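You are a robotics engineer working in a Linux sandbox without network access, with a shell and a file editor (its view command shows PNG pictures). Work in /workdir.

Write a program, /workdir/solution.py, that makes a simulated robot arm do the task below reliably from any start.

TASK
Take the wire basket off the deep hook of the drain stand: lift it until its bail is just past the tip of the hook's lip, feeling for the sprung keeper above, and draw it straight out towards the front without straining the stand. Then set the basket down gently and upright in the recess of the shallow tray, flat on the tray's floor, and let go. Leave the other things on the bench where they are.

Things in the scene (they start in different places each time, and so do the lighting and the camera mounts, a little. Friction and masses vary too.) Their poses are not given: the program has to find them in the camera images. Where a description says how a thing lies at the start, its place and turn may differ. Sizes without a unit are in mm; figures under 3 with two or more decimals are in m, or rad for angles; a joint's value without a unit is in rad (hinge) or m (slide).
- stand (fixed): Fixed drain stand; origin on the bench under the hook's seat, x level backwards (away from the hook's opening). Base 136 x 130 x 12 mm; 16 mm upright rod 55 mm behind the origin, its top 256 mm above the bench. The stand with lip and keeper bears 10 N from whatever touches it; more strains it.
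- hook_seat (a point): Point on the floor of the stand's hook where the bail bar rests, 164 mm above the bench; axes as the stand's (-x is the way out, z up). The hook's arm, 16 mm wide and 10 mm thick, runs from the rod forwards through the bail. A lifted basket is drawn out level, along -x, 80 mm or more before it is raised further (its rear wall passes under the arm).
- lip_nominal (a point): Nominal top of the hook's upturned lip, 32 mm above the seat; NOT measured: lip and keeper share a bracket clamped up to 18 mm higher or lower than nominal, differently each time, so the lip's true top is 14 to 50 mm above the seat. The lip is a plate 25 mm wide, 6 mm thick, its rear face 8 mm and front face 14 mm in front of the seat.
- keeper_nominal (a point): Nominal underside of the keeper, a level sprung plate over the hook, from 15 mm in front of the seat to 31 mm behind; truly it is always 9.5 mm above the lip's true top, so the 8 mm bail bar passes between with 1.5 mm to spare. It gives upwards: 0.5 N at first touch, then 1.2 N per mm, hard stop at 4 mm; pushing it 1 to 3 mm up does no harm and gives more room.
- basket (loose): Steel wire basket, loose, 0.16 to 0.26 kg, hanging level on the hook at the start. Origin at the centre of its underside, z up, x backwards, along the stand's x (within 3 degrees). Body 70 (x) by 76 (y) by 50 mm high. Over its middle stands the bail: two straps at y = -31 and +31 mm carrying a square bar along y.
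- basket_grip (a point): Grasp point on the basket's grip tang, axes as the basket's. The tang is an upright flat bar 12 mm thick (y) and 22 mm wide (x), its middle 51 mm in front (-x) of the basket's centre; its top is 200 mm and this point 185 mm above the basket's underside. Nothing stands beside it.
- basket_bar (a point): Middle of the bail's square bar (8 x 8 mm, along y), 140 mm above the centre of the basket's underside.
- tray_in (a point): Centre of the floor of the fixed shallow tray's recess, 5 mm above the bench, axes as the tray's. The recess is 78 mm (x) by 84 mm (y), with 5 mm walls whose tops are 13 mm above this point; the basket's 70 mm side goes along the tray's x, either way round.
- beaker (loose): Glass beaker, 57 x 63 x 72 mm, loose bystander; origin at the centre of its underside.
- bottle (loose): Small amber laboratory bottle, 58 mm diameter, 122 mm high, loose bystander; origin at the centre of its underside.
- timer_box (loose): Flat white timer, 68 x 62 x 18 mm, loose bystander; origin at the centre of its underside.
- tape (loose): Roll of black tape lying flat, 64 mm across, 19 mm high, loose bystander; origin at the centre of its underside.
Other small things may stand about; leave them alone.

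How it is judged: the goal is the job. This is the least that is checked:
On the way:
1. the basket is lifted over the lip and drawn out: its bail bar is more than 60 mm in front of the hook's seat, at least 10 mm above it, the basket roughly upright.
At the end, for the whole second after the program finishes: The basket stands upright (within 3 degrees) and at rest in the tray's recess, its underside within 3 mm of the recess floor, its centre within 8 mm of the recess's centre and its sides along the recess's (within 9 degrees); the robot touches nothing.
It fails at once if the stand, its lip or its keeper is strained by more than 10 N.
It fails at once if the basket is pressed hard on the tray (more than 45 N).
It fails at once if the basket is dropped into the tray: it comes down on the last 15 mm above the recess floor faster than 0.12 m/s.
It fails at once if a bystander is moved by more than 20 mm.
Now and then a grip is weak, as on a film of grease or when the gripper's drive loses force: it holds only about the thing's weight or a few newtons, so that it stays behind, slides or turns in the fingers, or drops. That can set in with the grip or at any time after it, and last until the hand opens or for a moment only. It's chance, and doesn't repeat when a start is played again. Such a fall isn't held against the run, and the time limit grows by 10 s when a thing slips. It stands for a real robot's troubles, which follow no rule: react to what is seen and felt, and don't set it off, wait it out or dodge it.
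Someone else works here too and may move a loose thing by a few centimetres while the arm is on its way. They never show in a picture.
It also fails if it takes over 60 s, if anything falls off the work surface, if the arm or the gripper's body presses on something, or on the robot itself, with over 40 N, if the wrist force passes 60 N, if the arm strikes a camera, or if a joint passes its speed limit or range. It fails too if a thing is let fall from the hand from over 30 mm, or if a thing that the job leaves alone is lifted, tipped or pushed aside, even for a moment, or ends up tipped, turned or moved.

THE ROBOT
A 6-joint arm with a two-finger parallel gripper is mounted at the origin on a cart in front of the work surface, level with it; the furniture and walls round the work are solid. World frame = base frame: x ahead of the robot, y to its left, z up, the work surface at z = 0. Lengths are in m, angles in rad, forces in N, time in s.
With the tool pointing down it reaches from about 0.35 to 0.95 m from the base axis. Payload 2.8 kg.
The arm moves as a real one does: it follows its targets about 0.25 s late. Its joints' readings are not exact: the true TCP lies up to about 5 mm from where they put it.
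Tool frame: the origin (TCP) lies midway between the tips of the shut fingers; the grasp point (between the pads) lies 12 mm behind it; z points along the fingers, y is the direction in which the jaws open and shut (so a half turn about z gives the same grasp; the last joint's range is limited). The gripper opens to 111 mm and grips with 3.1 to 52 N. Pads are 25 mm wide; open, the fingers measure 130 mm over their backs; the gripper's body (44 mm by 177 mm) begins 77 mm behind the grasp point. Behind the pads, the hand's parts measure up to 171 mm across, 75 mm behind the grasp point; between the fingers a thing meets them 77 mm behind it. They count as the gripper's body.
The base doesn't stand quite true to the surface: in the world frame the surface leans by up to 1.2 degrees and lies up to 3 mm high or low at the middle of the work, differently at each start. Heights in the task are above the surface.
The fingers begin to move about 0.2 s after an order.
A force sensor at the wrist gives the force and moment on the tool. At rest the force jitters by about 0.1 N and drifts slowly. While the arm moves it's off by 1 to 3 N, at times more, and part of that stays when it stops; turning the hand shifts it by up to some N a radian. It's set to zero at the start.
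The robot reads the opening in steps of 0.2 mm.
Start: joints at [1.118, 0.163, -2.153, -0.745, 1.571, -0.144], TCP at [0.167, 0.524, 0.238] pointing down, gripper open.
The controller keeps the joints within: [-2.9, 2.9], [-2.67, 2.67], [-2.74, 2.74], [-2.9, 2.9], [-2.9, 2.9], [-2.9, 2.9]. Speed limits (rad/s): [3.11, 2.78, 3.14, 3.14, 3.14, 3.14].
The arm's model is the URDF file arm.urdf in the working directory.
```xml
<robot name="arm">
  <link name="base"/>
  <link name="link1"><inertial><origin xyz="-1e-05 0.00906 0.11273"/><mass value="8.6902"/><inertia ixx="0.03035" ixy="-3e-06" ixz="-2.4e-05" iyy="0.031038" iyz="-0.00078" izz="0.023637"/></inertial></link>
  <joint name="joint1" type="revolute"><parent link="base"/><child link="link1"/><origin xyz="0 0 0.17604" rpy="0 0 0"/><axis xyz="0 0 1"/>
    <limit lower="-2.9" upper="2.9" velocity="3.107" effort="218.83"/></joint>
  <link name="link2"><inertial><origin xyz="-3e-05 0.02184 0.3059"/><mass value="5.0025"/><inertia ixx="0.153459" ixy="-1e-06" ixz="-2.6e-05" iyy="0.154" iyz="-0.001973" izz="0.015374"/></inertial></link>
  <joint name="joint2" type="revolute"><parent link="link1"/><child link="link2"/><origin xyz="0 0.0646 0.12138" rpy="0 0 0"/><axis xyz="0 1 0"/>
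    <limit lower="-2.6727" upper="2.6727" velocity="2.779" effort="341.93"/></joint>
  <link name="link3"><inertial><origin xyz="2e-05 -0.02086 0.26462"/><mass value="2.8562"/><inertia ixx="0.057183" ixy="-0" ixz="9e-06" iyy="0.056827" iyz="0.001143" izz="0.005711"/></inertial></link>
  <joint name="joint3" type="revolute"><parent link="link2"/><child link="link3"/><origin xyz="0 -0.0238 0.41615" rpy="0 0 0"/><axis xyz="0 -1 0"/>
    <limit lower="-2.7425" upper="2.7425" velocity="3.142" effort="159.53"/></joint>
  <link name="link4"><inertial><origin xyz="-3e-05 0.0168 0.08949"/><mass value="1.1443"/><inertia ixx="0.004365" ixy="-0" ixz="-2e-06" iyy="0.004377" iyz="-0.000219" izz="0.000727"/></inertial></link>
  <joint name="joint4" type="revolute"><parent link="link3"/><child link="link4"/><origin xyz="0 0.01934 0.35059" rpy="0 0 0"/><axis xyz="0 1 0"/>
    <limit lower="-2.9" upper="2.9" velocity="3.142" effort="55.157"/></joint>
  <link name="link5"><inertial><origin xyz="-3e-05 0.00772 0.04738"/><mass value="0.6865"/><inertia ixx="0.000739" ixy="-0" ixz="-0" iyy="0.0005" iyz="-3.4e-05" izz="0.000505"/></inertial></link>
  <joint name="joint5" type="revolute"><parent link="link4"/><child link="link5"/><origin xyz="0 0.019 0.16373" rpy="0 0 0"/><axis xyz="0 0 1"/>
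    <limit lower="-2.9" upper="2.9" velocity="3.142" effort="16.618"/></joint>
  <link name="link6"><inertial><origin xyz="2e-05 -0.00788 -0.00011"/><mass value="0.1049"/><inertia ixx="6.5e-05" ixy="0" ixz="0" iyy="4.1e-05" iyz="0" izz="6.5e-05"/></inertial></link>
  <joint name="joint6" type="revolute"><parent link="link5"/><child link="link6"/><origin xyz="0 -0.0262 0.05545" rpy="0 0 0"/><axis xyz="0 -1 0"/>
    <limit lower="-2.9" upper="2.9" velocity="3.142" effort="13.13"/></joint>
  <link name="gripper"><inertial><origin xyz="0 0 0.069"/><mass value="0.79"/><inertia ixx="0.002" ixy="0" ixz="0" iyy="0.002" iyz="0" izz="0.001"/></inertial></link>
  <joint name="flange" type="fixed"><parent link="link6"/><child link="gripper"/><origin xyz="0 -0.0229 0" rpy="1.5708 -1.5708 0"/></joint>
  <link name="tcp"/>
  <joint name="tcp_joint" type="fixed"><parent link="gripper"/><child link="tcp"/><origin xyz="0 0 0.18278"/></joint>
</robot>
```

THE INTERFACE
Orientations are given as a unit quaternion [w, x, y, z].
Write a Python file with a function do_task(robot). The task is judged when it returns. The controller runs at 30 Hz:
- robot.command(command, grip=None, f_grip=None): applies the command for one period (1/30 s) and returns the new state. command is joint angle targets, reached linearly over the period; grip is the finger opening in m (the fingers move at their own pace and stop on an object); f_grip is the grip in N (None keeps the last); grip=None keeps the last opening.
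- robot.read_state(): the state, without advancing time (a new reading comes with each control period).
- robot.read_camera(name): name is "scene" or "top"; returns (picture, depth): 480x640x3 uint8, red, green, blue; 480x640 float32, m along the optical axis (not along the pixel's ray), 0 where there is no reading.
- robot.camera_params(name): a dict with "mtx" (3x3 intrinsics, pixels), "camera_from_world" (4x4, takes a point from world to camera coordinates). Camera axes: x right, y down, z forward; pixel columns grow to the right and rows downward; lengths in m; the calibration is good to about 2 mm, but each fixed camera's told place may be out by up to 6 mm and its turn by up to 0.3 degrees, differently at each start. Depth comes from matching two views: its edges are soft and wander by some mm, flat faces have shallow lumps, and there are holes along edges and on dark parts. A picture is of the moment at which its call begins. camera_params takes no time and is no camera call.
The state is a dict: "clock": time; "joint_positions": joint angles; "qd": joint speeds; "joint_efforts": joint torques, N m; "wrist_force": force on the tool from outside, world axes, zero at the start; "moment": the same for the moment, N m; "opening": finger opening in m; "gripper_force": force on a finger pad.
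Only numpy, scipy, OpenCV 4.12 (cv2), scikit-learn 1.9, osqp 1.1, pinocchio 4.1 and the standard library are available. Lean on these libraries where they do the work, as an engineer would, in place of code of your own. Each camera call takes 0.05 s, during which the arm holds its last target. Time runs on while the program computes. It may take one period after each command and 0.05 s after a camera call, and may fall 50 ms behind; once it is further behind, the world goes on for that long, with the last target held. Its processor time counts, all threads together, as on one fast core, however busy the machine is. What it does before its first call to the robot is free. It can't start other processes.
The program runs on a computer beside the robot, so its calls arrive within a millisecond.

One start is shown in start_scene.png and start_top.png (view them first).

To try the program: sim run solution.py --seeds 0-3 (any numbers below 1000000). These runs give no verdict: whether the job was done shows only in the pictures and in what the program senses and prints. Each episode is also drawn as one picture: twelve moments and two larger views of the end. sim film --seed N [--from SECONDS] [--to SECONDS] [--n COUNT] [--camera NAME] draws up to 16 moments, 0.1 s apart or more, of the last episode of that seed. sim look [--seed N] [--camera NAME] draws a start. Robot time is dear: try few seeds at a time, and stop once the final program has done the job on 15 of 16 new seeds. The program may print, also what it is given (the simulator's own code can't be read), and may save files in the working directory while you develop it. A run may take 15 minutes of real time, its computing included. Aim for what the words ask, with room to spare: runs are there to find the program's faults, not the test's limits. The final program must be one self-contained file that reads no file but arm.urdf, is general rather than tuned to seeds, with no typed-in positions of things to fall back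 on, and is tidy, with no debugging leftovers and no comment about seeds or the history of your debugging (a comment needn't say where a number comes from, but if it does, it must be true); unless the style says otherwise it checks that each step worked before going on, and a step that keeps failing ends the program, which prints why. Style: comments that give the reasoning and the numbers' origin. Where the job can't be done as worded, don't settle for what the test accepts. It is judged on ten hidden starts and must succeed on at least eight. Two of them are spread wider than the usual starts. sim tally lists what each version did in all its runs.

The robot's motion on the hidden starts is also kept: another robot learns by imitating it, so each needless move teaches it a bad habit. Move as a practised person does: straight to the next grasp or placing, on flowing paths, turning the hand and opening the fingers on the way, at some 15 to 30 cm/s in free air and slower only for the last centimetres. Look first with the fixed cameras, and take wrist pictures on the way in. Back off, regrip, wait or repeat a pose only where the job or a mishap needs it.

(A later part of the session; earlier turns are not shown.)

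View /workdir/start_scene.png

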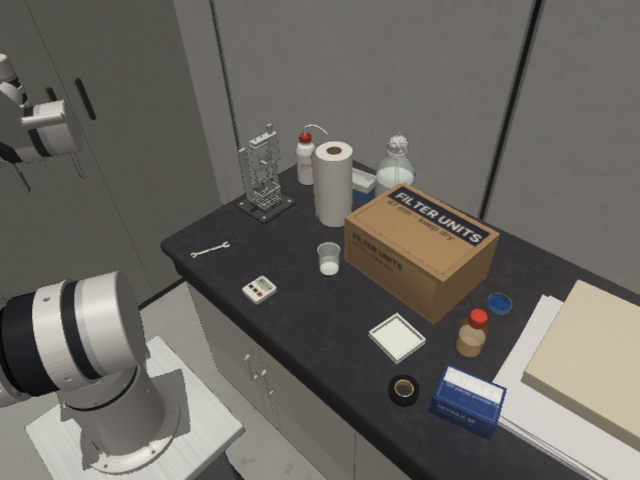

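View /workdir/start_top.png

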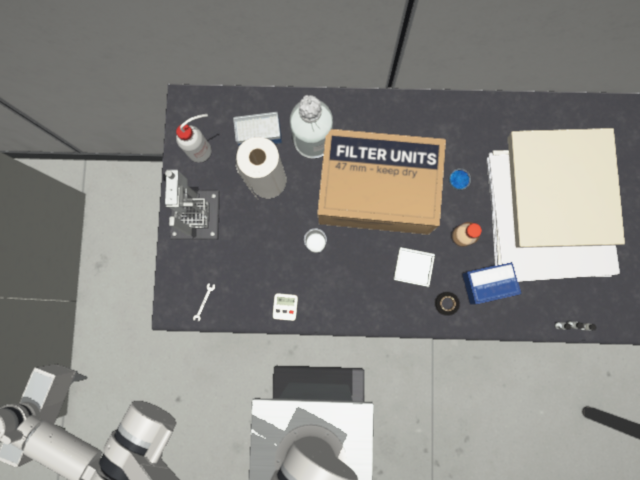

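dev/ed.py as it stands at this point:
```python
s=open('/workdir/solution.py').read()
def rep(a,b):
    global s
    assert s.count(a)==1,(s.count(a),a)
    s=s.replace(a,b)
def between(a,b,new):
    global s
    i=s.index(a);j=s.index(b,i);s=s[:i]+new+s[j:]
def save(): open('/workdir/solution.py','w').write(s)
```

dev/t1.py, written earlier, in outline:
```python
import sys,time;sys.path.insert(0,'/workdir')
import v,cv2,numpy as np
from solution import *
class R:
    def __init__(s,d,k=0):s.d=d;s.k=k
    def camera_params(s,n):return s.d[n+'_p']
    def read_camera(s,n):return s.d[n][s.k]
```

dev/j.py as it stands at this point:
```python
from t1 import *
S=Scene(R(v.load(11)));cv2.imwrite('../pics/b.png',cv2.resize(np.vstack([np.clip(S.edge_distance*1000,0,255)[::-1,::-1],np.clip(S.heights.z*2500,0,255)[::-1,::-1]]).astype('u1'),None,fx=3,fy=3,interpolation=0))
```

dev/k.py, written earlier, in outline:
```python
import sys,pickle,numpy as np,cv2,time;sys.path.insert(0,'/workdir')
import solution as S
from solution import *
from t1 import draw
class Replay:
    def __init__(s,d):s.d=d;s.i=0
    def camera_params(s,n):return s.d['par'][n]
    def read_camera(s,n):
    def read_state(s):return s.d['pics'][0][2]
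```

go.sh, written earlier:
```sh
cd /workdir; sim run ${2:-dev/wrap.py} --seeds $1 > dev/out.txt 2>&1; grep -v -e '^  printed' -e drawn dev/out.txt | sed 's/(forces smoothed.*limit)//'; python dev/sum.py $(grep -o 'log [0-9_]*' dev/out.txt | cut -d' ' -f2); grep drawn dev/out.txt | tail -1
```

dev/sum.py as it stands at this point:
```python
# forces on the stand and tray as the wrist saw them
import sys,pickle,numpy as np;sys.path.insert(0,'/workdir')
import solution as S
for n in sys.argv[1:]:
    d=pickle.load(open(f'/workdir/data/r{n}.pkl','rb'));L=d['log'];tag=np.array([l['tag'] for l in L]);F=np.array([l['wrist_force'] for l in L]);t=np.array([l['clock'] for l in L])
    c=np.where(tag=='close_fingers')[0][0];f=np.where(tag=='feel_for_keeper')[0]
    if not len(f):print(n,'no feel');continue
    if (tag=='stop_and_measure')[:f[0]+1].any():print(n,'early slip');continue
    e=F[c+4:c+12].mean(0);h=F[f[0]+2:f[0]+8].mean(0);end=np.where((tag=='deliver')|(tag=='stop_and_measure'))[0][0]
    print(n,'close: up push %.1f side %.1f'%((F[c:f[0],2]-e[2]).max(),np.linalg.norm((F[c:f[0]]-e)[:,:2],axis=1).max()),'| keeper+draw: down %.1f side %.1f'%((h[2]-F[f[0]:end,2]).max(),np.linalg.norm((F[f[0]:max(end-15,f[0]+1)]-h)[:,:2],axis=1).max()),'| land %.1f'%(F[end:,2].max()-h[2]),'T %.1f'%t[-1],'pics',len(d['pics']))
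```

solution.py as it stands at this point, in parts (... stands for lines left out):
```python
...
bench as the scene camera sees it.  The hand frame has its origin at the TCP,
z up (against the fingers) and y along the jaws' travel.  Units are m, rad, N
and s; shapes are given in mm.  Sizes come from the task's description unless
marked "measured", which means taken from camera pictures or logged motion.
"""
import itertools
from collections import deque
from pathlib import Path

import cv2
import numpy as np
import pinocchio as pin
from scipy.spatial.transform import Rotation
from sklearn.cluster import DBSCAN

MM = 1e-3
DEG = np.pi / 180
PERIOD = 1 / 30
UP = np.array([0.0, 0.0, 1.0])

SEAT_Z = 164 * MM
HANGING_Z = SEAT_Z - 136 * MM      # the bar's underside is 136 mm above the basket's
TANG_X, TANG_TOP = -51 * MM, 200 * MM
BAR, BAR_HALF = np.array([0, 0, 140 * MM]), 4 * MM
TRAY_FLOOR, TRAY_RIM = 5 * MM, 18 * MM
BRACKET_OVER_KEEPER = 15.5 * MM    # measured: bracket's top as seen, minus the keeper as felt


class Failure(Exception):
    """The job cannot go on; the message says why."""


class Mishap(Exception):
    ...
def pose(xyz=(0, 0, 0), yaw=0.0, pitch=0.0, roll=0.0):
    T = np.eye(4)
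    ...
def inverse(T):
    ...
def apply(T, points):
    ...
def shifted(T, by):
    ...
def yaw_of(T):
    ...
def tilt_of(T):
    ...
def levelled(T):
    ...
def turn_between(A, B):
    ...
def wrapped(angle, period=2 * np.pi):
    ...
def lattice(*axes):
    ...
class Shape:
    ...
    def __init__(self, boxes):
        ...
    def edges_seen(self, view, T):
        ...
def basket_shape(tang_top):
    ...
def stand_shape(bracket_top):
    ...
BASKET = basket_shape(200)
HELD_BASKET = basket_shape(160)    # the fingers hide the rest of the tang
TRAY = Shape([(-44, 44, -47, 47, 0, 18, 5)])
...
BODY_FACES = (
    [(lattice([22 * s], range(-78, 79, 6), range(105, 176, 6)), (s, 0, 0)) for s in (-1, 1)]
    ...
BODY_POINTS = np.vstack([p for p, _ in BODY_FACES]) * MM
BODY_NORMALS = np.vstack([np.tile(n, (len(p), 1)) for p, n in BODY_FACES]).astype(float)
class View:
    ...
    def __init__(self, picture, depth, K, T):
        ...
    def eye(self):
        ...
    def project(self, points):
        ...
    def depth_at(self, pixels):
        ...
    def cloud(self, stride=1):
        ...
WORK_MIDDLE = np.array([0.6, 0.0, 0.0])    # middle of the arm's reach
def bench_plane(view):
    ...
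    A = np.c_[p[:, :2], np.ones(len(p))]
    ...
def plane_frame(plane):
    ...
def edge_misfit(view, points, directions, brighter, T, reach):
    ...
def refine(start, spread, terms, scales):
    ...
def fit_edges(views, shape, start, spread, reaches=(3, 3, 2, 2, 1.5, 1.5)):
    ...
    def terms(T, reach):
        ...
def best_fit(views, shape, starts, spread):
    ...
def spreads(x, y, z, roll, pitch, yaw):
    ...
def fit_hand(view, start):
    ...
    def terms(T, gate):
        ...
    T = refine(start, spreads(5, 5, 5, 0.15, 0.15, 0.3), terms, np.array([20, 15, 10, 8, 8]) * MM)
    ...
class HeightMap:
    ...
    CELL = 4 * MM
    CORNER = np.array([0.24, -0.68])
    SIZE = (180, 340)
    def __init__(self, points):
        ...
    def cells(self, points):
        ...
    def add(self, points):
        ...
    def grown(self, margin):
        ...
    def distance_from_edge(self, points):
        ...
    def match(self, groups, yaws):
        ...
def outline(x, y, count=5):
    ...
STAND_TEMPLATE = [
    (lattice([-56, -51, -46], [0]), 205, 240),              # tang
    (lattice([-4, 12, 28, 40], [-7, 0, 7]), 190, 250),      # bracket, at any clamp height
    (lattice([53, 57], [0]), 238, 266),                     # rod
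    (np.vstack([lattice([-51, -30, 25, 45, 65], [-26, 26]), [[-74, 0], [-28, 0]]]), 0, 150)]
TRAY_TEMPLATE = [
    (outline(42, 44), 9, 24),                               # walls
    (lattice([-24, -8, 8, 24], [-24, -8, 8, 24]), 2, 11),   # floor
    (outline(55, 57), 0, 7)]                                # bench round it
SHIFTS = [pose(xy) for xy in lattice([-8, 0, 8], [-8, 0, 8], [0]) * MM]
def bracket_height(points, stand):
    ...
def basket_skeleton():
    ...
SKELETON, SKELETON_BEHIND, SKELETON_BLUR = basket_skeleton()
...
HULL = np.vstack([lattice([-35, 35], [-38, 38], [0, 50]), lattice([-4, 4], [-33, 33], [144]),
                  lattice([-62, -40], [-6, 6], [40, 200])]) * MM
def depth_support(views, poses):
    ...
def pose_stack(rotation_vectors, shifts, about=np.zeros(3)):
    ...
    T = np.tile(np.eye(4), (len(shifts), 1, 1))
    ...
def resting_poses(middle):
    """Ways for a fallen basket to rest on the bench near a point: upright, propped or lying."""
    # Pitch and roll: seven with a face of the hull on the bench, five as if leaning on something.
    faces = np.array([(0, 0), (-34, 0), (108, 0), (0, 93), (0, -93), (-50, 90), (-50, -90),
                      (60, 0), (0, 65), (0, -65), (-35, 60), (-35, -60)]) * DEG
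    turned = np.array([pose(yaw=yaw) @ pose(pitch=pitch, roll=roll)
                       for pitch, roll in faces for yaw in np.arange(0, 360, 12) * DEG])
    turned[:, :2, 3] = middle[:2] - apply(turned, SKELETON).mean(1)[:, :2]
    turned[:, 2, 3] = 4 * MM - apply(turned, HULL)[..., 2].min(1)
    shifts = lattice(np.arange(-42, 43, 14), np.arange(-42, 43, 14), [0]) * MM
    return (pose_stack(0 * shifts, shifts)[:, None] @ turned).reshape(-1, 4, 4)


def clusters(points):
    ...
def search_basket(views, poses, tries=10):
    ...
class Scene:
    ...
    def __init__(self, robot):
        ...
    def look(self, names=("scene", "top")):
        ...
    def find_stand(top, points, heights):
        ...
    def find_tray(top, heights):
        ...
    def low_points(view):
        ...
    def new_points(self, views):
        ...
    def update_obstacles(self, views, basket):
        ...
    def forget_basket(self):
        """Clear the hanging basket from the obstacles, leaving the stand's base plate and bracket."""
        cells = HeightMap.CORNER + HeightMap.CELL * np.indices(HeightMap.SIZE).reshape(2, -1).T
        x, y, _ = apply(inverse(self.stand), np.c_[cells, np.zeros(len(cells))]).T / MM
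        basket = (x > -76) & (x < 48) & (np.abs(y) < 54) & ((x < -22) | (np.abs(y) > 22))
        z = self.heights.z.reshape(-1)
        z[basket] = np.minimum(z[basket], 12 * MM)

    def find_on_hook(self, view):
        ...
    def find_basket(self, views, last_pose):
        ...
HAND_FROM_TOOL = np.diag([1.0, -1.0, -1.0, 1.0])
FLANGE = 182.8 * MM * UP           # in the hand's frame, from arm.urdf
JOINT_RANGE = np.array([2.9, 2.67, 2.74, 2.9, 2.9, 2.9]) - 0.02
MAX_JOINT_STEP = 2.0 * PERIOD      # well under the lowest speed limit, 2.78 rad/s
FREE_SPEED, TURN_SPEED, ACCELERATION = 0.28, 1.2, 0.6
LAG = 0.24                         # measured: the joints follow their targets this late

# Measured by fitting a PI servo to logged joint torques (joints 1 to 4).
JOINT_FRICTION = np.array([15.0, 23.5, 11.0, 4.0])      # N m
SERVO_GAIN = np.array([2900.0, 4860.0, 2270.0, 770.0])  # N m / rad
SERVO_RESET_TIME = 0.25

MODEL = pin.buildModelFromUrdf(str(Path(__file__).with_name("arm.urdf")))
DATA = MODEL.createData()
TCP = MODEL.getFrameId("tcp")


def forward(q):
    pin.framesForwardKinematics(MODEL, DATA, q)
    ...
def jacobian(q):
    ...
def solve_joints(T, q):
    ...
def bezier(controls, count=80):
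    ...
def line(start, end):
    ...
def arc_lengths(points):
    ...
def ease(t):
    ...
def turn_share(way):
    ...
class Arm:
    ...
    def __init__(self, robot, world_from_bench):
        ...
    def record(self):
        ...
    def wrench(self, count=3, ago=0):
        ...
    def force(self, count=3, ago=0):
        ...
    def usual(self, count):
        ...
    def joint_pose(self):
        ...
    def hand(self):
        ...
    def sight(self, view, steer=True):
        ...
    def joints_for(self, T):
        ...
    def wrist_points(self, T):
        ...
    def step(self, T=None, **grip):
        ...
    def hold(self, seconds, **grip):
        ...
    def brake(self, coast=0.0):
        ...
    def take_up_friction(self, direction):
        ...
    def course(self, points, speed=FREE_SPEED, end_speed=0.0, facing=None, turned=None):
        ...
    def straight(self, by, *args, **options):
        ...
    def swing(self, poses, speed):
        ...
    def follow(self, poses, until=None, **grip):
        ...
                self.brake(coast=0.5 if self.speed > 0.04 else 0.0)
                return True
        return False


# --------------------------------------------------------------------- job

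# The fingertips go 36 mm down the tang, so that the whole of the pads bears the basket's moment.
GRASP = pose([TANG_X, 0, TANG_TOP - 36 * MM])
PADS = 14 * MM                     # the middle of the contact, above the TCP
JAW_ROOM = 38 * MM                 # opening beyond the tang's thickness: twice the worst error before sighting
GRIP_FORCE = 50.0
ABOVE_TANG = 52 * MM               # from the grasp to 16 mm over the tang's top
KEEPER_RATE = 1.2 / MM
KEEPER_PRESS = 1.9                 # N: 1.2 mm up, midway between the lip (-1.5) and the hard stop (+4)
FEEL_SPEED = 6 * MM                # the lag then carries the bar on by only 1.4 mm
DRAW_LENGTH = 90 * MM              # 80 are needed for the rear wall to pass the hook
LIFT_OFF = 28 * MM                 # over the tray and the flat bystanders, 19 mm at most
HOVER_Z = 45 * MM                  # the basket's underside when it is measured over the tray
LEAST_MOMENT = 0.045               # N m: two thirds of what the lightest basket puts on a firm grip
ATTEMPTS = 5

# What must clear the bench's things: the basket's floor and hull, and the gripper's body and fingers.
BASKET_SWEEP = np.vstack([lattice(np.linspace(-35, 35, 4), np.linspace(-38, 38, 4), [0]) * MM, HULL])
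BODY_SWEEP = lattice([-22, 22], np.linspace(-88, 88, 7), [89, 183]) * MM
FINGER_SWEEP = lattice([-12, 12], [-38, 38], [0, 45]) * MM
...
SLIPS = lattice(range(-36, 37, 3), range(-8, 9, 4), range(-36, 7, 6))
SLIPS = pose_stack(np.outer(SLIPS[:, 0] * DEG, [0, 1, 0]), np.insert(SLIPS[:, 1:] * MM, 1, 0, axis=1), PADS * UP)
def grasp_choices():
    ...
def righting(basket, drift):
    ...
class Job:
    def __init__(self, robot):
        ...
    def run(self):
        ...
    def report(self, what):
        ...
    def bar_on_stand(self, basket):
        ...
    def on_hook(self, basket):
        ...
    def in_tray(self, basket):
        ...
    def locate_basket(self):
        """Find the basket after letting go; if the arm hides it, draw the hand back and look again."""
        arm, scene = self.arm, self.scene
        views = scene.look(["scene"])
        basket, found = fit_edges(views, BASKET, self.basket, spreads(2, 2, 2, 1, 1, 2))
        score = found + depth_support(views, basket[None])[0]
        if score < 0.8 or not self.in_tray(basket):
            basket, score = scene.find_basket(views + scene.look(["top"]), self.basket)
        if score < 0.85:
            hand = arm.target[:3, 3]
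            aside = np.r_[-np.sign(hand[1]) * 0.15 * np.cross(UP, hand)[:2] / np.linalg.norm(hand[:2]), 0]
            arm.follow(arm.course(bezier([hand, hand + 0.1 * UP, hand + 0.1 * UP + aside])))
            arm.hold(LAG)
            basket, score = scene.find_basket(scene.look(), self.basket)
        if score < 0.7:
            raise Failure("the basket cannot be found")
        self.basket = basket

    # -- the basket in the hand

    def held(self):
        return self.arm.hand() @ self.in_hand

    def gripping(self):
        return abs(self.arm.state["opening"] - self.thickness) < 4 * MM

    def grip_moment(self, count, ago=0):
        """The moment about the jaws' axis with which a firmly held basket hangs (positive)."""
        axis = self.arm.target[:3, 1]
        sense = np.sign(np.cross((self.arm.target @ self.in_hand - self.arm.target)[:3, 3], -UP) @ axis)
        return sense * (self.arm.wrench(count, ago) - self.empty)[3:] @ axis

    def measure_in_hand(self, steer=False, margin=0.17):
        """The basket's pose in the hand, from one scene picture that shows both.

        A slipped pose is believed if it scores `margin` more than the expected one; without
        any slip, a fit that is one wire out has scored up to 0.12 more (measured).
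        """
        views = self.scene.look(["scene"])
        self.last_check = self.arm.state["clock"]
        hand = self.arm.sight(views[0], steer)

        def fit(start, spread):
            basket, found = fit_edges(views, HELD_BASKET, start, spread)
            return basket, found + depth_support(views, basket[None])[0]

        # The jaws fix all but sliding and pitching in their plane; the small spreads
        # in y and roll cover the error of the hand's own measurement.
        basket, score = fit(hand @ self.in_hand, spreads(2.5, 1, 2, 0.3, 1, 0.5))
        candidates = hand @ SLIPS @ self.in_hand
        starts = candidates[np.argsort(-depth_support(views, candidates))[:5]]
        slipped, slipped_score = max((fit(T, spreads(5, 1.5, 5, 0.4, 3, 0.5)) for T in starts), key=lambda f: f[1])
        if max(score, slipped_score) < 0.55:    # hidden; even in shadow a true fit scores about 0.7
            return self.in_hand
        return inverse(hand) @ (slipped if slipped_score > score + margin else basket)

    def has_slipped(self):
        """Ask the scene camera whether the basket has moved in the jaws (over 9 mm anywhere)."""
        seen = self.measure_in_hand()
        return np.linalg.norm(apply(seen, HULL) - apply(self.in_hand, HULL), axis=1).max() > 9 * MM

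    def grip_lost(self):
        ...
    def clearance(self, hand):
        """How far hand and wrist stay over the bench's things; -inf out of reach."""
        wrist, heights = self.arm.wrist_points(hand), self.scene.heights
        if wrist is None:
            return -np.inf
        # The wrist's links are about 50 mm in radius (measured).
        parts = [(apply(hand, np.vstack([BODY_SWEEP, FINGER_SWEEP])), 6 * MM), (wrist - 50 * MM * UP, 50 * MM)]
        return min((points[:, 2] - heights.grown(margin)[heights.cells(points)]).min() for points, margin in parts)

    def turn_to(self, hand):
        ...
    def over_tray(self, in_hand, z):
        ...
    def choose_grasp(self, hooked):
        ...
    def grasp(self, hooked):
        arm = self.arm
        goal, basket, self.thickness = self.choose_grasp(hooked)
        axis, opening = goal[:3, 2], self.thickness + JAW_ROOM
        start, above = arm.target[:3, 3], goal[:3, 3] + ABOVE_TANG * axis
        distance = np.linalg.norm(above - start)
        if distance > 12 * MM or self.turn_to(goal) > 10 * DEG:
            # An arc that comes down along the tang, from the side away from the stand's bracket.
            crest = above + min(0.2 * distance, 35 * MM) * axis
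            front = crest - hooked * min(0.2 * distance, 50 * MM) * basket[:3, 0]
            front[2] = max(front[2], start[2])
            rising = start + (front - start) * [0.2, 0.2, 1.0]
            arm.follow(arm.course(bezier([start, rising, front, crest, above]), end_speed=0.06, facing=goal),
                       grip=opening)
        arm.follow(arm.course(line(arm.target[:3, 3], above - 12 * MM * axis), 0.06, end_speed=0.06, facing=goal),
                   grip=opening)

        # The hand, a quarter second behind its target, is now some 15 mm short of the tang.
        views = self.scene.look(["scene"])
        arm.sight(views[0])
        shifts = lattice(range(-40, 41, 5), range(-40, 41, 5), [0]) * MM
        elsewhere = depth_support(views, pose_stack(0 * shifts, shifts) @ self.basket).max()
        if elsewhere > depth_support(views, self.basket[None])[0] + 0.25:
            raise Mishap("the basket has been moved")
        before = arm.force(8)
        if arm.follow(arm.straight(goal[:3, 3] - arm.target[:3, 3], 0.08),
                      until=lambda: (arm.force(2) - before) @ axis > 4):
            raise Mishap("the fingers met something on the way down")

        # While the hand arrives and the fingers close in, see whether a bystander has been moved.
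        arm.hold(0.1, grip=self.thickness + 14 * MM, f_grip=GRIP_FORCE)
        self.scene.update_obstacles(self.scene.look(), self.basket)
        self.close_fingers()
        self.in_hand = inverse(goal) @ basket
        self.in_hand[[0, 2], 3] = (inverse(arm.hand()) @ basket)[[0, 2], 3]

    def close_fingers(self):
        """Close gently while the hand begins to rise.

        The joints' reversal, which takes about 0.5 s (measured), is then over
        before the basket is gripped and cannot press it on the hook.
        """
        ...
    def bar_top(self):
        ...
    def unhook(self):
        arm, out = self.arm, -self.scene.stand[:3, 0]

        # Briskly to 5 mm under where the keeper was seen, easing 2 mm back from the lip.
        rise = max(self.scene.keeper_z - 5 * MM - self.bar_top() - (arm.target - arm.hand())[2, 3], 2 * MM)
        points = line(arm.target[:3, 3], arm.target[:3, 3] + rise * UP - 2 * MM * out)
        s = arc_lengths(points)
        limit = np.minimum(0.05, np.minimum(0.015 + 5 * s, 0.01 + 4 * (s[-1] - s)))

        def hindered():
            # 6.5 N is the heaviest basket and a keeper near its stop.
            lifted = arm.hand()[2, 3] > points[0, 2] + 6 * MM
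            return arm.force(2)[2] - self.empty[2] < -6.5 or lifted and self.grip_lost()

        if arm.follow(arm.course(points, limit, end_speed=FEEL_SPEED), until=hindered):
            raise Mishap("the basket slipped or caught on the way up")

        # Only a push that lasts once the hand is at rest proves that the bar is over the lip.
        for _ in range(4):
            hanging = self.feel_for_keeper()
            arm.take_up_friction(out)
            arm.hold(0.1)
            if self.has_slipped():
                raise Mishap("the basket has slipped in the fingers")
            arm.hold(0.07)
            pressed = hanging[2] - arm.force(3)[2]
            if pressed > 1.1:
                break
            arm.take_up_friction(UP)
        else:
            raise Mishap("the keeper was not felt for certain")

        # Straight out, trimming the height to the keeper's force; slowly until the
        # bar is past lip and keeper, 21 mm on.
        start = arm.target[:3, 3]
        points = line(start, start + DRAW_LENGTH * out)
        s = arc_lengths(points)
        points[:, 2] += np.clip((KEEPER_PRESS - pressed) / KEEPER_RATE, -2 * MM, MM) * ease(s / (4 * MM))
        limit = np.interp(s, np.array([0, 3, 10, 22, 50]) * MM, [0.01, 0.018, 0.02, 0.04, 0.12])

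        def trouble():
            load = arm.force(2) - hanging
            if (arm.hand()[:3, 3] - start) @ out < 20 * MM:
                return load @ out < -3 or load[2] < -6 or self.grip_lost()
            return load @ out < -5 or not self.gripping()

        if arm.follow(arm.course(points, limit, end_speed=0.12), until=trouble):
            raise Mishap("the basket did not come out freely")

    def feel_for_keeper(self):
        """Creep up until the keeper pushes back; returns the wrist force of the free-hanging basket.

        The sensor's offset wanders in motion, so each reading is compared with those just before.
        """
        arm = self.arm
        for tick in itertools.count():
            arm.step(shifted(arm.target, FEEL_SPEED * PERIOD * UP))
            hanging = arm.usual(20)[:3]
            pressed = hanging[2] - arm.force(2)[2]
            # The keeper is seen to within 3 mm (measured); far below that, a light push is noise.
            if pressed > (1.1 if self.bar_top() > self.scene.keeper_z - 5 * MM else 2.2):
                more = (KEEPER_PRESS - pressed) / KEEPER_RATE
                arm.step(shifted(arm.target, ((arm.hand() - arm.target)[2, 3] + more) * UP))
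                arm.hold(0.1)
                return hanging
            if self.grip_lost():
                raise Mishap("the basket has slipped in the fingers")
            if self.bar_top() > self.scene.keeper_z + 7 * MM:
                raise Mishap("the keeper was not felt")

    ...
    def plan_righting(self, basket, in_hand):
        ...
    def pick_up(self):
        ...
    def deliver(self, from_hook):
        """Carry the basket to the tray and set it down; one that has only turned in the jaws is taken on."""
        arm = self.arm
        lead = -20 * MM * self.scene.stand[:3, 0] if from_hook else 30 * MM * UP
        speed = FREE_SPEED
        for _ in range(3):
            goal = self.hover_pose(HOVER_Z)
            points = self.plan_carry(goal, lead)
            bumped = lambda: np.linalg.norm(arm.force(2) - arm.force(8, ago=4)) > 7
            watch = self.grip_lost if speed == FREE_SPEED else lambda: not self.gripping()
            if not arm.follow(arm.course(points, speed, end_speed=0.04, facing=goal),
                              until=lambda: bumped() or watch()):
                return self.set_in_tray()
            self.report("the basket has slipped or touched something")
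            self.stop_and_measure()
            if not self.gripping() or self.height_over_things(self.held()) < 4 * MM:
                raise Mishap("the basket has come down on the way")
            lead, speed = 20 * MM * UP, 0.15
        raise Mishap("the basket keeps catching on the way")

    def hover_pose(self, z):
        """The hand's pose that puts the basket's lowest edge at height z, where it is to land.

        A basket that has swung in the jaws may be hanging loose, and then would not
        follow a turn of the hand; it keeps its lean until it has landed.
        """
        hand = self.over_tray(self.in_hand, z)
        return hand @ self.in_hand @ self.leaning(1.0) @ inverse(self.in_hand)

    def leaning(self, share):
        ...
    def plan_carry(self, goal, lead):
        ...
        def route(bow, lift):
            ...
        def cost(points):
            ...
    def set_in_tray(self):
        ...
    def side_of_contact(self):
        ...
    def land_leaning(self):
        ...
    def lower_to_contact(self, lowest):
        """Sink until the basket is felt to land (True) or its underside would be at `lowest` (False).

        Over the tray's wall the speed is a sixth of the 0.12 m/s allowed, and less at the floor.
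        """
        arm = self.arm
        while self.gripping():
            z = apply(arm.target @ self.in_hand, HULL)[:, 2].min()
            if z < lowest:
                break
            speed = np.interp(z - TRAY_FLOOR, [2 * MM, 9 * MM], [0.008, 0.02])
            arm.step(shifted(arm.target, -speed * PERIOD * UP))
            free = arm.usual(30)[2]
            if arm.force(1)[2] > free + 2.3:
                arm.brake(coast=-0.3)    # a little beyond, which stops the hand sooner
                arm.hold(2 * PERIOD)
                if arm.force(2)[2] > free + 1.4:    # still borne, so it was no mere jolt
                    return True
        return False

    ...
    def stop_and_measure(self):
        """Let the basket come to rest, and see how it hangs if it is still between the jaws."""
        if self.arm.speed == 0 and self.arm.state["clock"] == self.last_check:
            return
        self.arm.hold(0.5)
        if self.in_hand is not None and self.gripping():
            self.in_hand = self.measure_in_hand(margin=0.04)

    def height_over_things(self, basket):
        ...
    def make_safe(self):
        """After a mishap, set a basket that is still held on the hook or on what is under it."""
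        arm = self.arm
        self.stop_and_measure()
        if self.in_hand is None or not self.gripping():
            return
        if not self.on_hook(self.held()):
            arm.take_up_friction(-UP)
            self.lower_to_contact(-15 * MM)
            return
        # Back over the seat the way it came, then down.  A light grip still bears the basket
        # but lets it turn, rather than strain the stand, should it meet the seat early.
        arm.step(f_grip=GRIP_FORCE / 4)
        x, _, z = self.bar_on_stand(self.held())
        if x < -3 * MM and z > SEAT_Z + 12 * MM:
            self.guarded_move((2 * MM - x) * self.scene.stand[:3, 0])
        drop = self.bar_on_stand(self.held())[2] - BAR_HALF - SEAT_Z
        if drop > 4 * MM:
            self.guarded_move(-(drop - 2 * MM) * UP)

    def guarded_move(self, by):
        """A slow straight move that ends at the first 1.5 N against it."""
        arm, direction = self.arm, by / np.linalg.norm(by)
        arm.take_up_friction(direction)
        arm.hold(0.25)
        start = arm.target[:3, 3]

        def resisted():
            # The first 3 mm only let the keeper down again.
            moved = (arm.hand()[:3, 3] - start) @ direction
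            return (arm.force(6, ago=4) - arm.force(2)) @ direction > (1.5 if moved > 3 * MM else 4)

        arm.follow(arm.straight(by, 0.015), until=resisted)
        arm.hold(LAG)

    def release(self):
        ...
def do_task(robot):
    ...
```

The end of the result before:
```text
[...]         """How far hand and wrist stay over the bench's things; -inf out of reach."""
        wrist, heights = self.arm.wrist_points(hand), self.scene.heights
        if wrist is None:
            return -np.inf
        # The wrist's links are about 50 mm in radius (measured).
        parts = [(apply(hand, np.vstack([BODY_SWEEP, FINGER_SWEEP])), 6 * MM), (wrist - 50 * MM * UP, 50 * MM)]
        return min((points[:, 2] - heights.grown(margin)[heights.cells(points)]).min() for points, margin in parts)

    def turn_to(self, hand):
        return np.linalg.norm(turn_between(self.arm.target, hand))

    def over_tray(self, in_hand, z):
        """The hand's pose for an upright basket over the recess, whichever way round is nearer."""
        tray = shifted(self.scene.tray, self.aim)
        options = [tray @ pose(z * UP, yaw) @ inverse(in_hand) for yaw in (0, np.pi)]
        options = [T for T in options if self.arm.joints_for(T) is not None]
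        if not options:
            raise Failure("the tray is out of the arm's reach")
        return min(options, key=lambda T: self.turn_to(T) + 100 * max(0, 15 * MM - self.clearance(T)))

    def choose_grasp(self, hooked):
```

```bash
cd /workdir/dev; ln -sf ../arm.urdf arm.urdf; python - <<'E'
from ed import *
rep("from pathlib import Path\n","")
rep('str(Path(__file__).with_name("arm.urdf"))','"arm.urdf"')
rep("TRAY_FLOOR, TRAY_RIM = 5 * MM, 18 * MM\n","TRAY_FLOOR, TRAY_RIM = 5 * MM, 18 * MM\nSTAND_BASE_Z = 12 * MM\n")
rep("np.minimum(z[basket], 12 * MM)","np.minimum(z[basket], STAND_BASE_Z)")
rep("seven with a face of the hull on the bench, five","seven with the hull about flat on the bench, five")
rep("# The fingertips go 36 mm down the tang, so that the whole of the pads bears the basket's moment.","# The fingertips go 36 mm down the tang: a long bearing holds the off-centre weight better.")
rep("# opening beyond the tang's thickness: twice the worst error before sighting","# 19 mm a side covers the cameras' and joints' errors before sighting")
rep("what the lightest basket puts on a firm grip","the least measured on a firm grip")
rep("any slip, a fit that is one wire out has scored","any slip, a wrong fit has scored")
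rep("# The wrist's links are about 50 mm in radius (measured).","# 50 mm is allowed for the radius of the arm's links.")
rep("is now some 15 mm short","is now some 2 cm short")
between('''        if score < 0.8 or not self.in_tray(basket):''','            hand = arm.target','''        if score > 0.6 and self.in_tray(basket):
            self.basket = basket
            return
        # In a wide search, false fits have scored up to 0.65 and true ones from 0.9 (measured).
        basket, score = scene.find_basket(views + scene.look(["top"]), self.basket)
        if score < 0.85:
''')
rep('''            pressed = hanging[2] - arm.force(3)[2]
            if pressed > 1.1:''','''            if self.empty[2] - hanging[2] < 0.7:    # then the push may be the weight, 1.6 N or more
                raise Mishap("the basket's weight was not in the hand")
            pressed = hanging[2] - arm.force(3)[2]
            if pressed > 1.1:''')
between('        # Straight out, trimming','    def feel_for_keeper','''        self.draw_out(hanging, pressed)

    def draw_out(self, hanging, pressed):
        """Straight out, trimming the height to the keeper's force; slowly until the bar is past the lip."""
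        arm, out = self.arm, -self.scene.stand[:3, 0]
        start, behind = arm.target[:3, 3], self.bar_on_stand(self.held())[0]
        points = line(start, start + (DRAW_LENGTH + behind) * out)
        s = arc_lengths(points)
        points[:, 2] += np.clip((KEEPER_PRESS - pressed) / KEEPER_RATE, -2 * MM, MM) * ease(s / (4 * MM))
        # The bar reaches the lip 4 mm before the seat and is clear of the keeper at 19 mm.
        limit = np.minimum(0.01 + 3 * s, np.interp(s - behind, np.array([8, 20, 48]) * MM, [0.02, 0.04, 0.12]))

        def trouble():
            # These limits leave room under the stand's 10 N for the force to rise while braking.
            load = arm.force(2) - hanging
            if self.on_hook(self.held()):
                return load @ out < -3 or load[2] < -6 or self.grip_lost()
            return load @ out < -5 or not self.gripping()

        if not arm.follow(arm.course(points, limit, end_speed=0.12), until=trouble):
            return
        self.stop_and_measure()
        if not self.gripping() or self.on_hook(self.held()) or self.lowest_point() < STAND_BASE_Z + 4 * MM:
            raise Mishap("the basket did not come out freely")
        self.report("the basket has slipped, but is past the lip")
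        if arm.follow(arm.course(line(arm.target[:3, 3], points[-1]), 0.04), until=trouble):
            raise Mishap("the basket caught on the way out")

''')
rep('''            if self.grip_lost():
                raise Mishap("the basket has slipped in the fingers")
            if self.bar_top()''','''            if self.grip_lost() or tick > 10 and self.grip_moment(15) < LEAST_MOMENT / 2:
                raise Mishap("the basket has slipped in the fingers")
            if self.bar_top()''')
rep('''        if self.arm.speed == 0 and self.arm.state["clock"] == self.last_check:
            return
        self.arm.hold(0.5)
''','''        self.arm.hold(0.4)
''')
rep('''    def gripping(self):''','''    def lowest_point(self):
        return apply(self.held(), HULL)[:, 2].min()

    def gripping(self):''')
between('''        if not self.on_hook(self.held()):
            arm.take_up''','    def guarded_move','''        x, y, z = self.bar_on_stand(self.held())
        if np.hypot(x, y) > 0.11:    # clear of the stand's base
            arm.take_up_friction(-UP)
            self.lower_to_contact(-15 * MM)
            return
        # The stand bears little, so the basket is let go just short of it.  A light grip
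        # still carries the basket but lets it turn, should it meet the stand early.
        arm.step(f_grip=GRIP_FORCE / 4)
        if self.on_hook(self.held()):
            if x < -3 * MM and z > SEAT_Z + 12 * MM:
                self.guarded_move((2 * MM - x) * self.scene.stand[:3, 0])    # back over the seat
            drop = self.bar_on_stand(self.held())[2] - BAR_HALF - SEAT_Z
        else:
            drop = self.lowest_point() - STAND_BASE_Z
        if drop > 4 * MM:
            self.guarded_move(-(drop - 2 * MM) * UP)

''')
between('        speed = FREE_SPEED\n        for _ in range(3):','    def hover_pose','''        slipped = False

        def trouble():
            bumped = np.linalg.norm(arm.force(2) - arm.force(8, ago=4)) > 7    # motion alone gives about 4 N
            return bumped or (not self.gripping() if slipped else self.grip_lost())

        for _ in range(3):
            goal = self.hover_pose(HOVER_Z)
            course = arm.course(self.plan_carry(goal, lead), 0.15 if slipped else FREE_SPEED, 0.04, facing=goal)
            if not arm.follow(course, until=trouble):
                self.set_in_tray()
                return
            if not self.gripping():
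                raise Mishap("the basket has dropped")
            self.stop_and_measure()
            if not self.gripping() or self.height_over_things(self.held()) < 4 * MM:
                raise Mishap("the basket has come down on the way")
            self.report("the basket has slipped or touched something; going on more slowly")
            lead, slipped = 20 * MM * UP, True
        raise Mishap("the basket keeps catching on the way")

''')
rep('''        z = apply(arm.target @ self.in_hand, HULL)[:, 2].min()''','''        z = apply(arm.target @ self.in_hand, HULL)[:, 2].min()''') if False else None
save()
s=open('wrap.py').read()
s=s.replace("    finally:\n","""    finally:
        J=L.job
        if J is not None and hasattr(J,'basket'):
            T=S.inverse(J.scene.tray)@J.basket;print('final (mm)',(T[:3,3]*1e3).round(1),'tilt %.1f yaw %.1f'%(S.tilt_of(T)/S.DEG,S.wrapped(S.yaw_of(T),np.pi)/S.DEG),'| stand',J.scene.stand[:2,3].round(2),'%.0f'%(S.yaw_of(J.scene.stand)/S.DEG),'keeper %.0f'%(J.scene.keeper_z*1e3),'tray',J.scene.tray[:2,3].round(2),'%.0f'%(S.wrapped(S.yaw_of(J.scene.tray),np.pi)/S.DEG))
""")
open('wrap.py','w').write(s)
E
cat > m.py <<'E'
# margins of the force thresholds in undisturbed runs
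import sys,pickle,numpy as np
for n in sys.argv[1:]:
    d=pickle.load(open(f'/workdir/data/r{n}.pkl','rb'));L=d['log'];tag=np.array([l['tag'] for l in L]);F=np.array([l['wrist_force'] for l in L])
    k=np.where(tag=='deliver')[0];b=max(np.linalg.norm(F[i-1:i+1].mean(0)-F[i-11:i-3].mean(0)) for i in k)
    t=[p[2]['clock'] for p in d['pics'] if p[1]=='grasp'][0];i0=[i for i,l in enumerate(L) if l['clock']<=t][-1];c=np.where(tag=='close_fingers')[0][0]
    print(n,'bump %.1f'%b,'descent %.1f'%max(F[i-1:i+1,2].mean()-F[i0-7:i0+1,2].mean() for i in range(i0+1,c)),[ (round(p[2]['clock'],1),[l['tag'] for l in L if l['clock']<=p[2]['clock']][-1][:5]) for p in d['pics'] if p[1]=='measure_in_hand'])
E
cat > j.py <<'E'
from t1 import *
for s in range(6):
    Sc=Scene(R(v.load(s)));z=Sc.heights.z;i,j=Sc.heights.cells(np.array([[.5,-.06],[.625,.07]]));print(z[i[0]:i[1],j[0]:j[1]].max()*1e3)
E
python j.py; bash go.sh 100-107; python m.py $(grep -o 'log [0-9_]*' out.txt | cut -d' ' -f2)
```

```text
155.8856
153.28296
154.91586
150.81989
157.01581
153.14458
seed 100: ran (14.9 s, 0.13 s of it while the program computed)
  peaks : {'wrist_N': 9.72, 'joint_speed': 0.28}
    The basket stands in the tray.
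    final (mm) [ 1.5 -1.7  4. ] tilt 0.2 yaw -1.0 | stand [0.59 0.23] -10 keeper 212 tray [ 0.48 -0.1 ] -0
    log 14714_654
seed 101: ran (14.72 s, 0.15 s of it while the program computed)
  peaks : {'wrist_N': 10.4, 'joint_speed': 0.21}
    The basket stands in the tray.
    final (mm) [ 1.5 -0.4  4.6] tilt 0.1 yaw -0.4 | stand [0.58 0.2 ] 9 keeper 225 tray [ 0.51 -0.16] -7
    log 14700_655
seed 102: ran (14.85 s, 0.15 s of it while the program computed)
  peaks : {'wrist_N': 10.24, 'joint_speed': 0.25}
    The basket stands in the tray.
    final (mm) [ 1.1 -0.8  4.1] tilt 0.1 yaw 0.0 | stand [0.54 0.17] 0 keeper 225 tray [ 0.5  -0.18] 7
    log 14699_656
seed 103: ran (22.12 s, 0.23 s of it while the program computed)
  peaks : {'wrist_N': 41.54, 'joint_speed': 0.2}
    2.7 s: the basket has been moved
    12.9 s: the basket landed on the tray's wall; moving it off that side
    14.9 s: the basket landed on the tray's wall; moving it off that side
    16.8 s: the basket landed on the tray's wall; moving it off that side
    The basket stands in the tray.
    final (mm) [-2.7  9.3  7.1] tilt 0.2 yaw 0.1 | stand [0.59 0.24] 10 keeper 218 tray [ 0.49 -0.15] -23
    log 14711_658
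seed 104: ran (15.13 s, 0.13 s of it while the program computed)
  peaks : {'wrist_N': 9.69, 'joint_speed': 0.31}
    The basket stands in the tray.
    final (mm) [ 0.5 -0.1  3.3] tilt 0.3 yaw -0.2 | stand [0.59 0.15] -7 keeper 211 tray [ 0.43 -0.21] 6
    log 14717_686
seed 105: ran (22.45 s, 0.15 s of it while the program computed)
  peaks : {'wrist_N': 8.57, 'joint_speed': 0.22}
    5.4 s: the basket has slipped in the fingers
    The basket stands in the tray.
    final (mm) [-1.7  0.5  5.4] tilt 0.0 yaw -0.8 | stand [0.59 0.31] 6 keeper 209 tray [ 0.49 -0.25] -20
    log 14741_689
seed 106: ran (14.74 s, 0.14 s of it while the program computed)
  peaks : {'wrist_N': 13.68, 'joint_speed': 0.31}
    The basket stands in the tray.
    final (mm) [ 0.3 -0.2  3.7] tilt 0.5 yaw -0.5 | stand [0.58 0.18] 4 keeper 199 tray [ 0.42 -0.13] 16
    log 14728_702
seed 107: ran (14.47 s, 0.11 s of it while the program computed)
  peaks : {'wrist_N': 11.03, 'joint_speed': 0.2}
    The basket stands in the tray.
    final (mm) [-1.5  0.5  5.9] tilt 0.1 yaw -1.2 | stand [0.6  0.31] 14 keeper 195 tray [ 0.47 -0.18] -27
    log 14729_710
8 run
14714_654 close: up push 0.4 side 0.9 | keeper+draw: down 2.3 side 1.2 | land 11.6 T 13.6 pics 10
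14700_655 close: up push 0.2 side 3.1 | keeper+draw: down 2.0 side 1.3 | land 13.1 T 13.4 pics 10
14699_656 close: up push 0.3 side 1.4 | keeper+draw: down 2.8 side 1.1 | land 11.7 T 13.5 pics 10
14711_658 early slip
14717_686 close: up push 0.4 side 2.0 | keeper+draw: down 2.5 side 1.2 | land 12.6 T 13.8 pics 10
14741_689 close: up push 0.3 side 1.2 | keeper+draw: down 0.4 side 0.4 | land 10.5 T 21.1 pics 16
14728_702 close: up push 0.3 side 1.0 | keeper+draw: down 2.2 side 1.1 | land 15.4 T 13.4 pics 10
14729_710 close: up push 0.4 side 3.4 | keeper+draw: down 2.2 side 1.5 | land 13.1 T 13.1 pics 10
seed 107 drawn, picture: /workdir/pics/film_46_107.png
14714_654 bump 3.8 descent 1.6 [(6.6, 'unhoo'), (10.3, 'set_i')]
14700_655 bump 3.8 descent 1.1 [(6.5, 'unhoo'), (10.2, 'set_i')]
14699_656 bump 4.1 descent 1.8 [(6.5, 'unhoo'), (10.2, 'set_i')]
14711_658 bump 2.7 descent 1.8 [(8.2, 'unhoo'), (11.9, 'set_i'), (13.8, 'set_i'), (15.8, 'set_i'), (17.7, 'set_i')]
14717_686 bump 3.5 descent 1.3 [(6.6, 'unhoo'), (10.4, 'set_i')]
14741_689 bump 4.7 descent 0.8 [(5.8, 'stop_'), (13.6, 'unhoo'), (17.9, 'set_i')]
14728_702 bump 3.2 descent 1.3 [(6.5, 'unhoo'), (10.1, 'set_i')]
14729_710 bump 3.2 descent 0.6 [(5.8, 'unhoo'), (9.9, 'set_i')]
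```

```bash
cd /workdir/dev; cat > n.py <<'E'
from k import *
d=pickle.load(open('/workdir/data/r14711_658.pkl','rb'));sc=Scene(Replay(d));P=d['pics']
V=[View(*P[k][3],*sc.cameras[P[k][0]]) for k in(0,1)]
print(d['log'][-1]['err'])
for v in V:
  for S_ in SHIFTS:
    T,f=fit_edges([v],TRAY,S_@sc.tray,spreads(10,10,0,0,0,.5));print((T-sc.tray)[:2,3]*1e3,'%.2f'%f,end=' | ')
  print()
cv2.imwrite('../pics/a.png',np.hstack([np.vstack([draw(v,[(TRAY,sc.tray)],sc.tray[:3,3],(50,40),6),draw(v,[(stand_shape(sc.keeper_z+.0155),sc.stand),(BASKET,sc.basket)],apply(sc.stand,.12*UP),(50,55),6)]) for v in V]))
E
python n.py
```

View /workdir/pics/a.png

```text
[-0.   -0.01 -0.  ]
[-4.57 -9.94] 0.88 | [-9.49 -2.26] 0.16 | [-8.09  3.7 ] 0.33 | [-4.56 -9.94] 0.88 | [-0.18  0.14] 0.58 | [-0.18  0.17] 0.57 | [ -1.35 -11.35] 0.56 | [0.02 0.01] 0.60 | [-0.13  0.18] 0.58 | 
[-3.28 -7.82] 0.68 | [-0.01  0.04] 0.99 | [-7.49  3.12] 0.59 | [0.   0.03] 0.99 | [0.   0.05] 0.99 | [0.01 0.06] 0.99 | [0.02 0.03] 0.99 | [0.02 0.04] 0.99 | [0.02 0.06] 0.99 |
```

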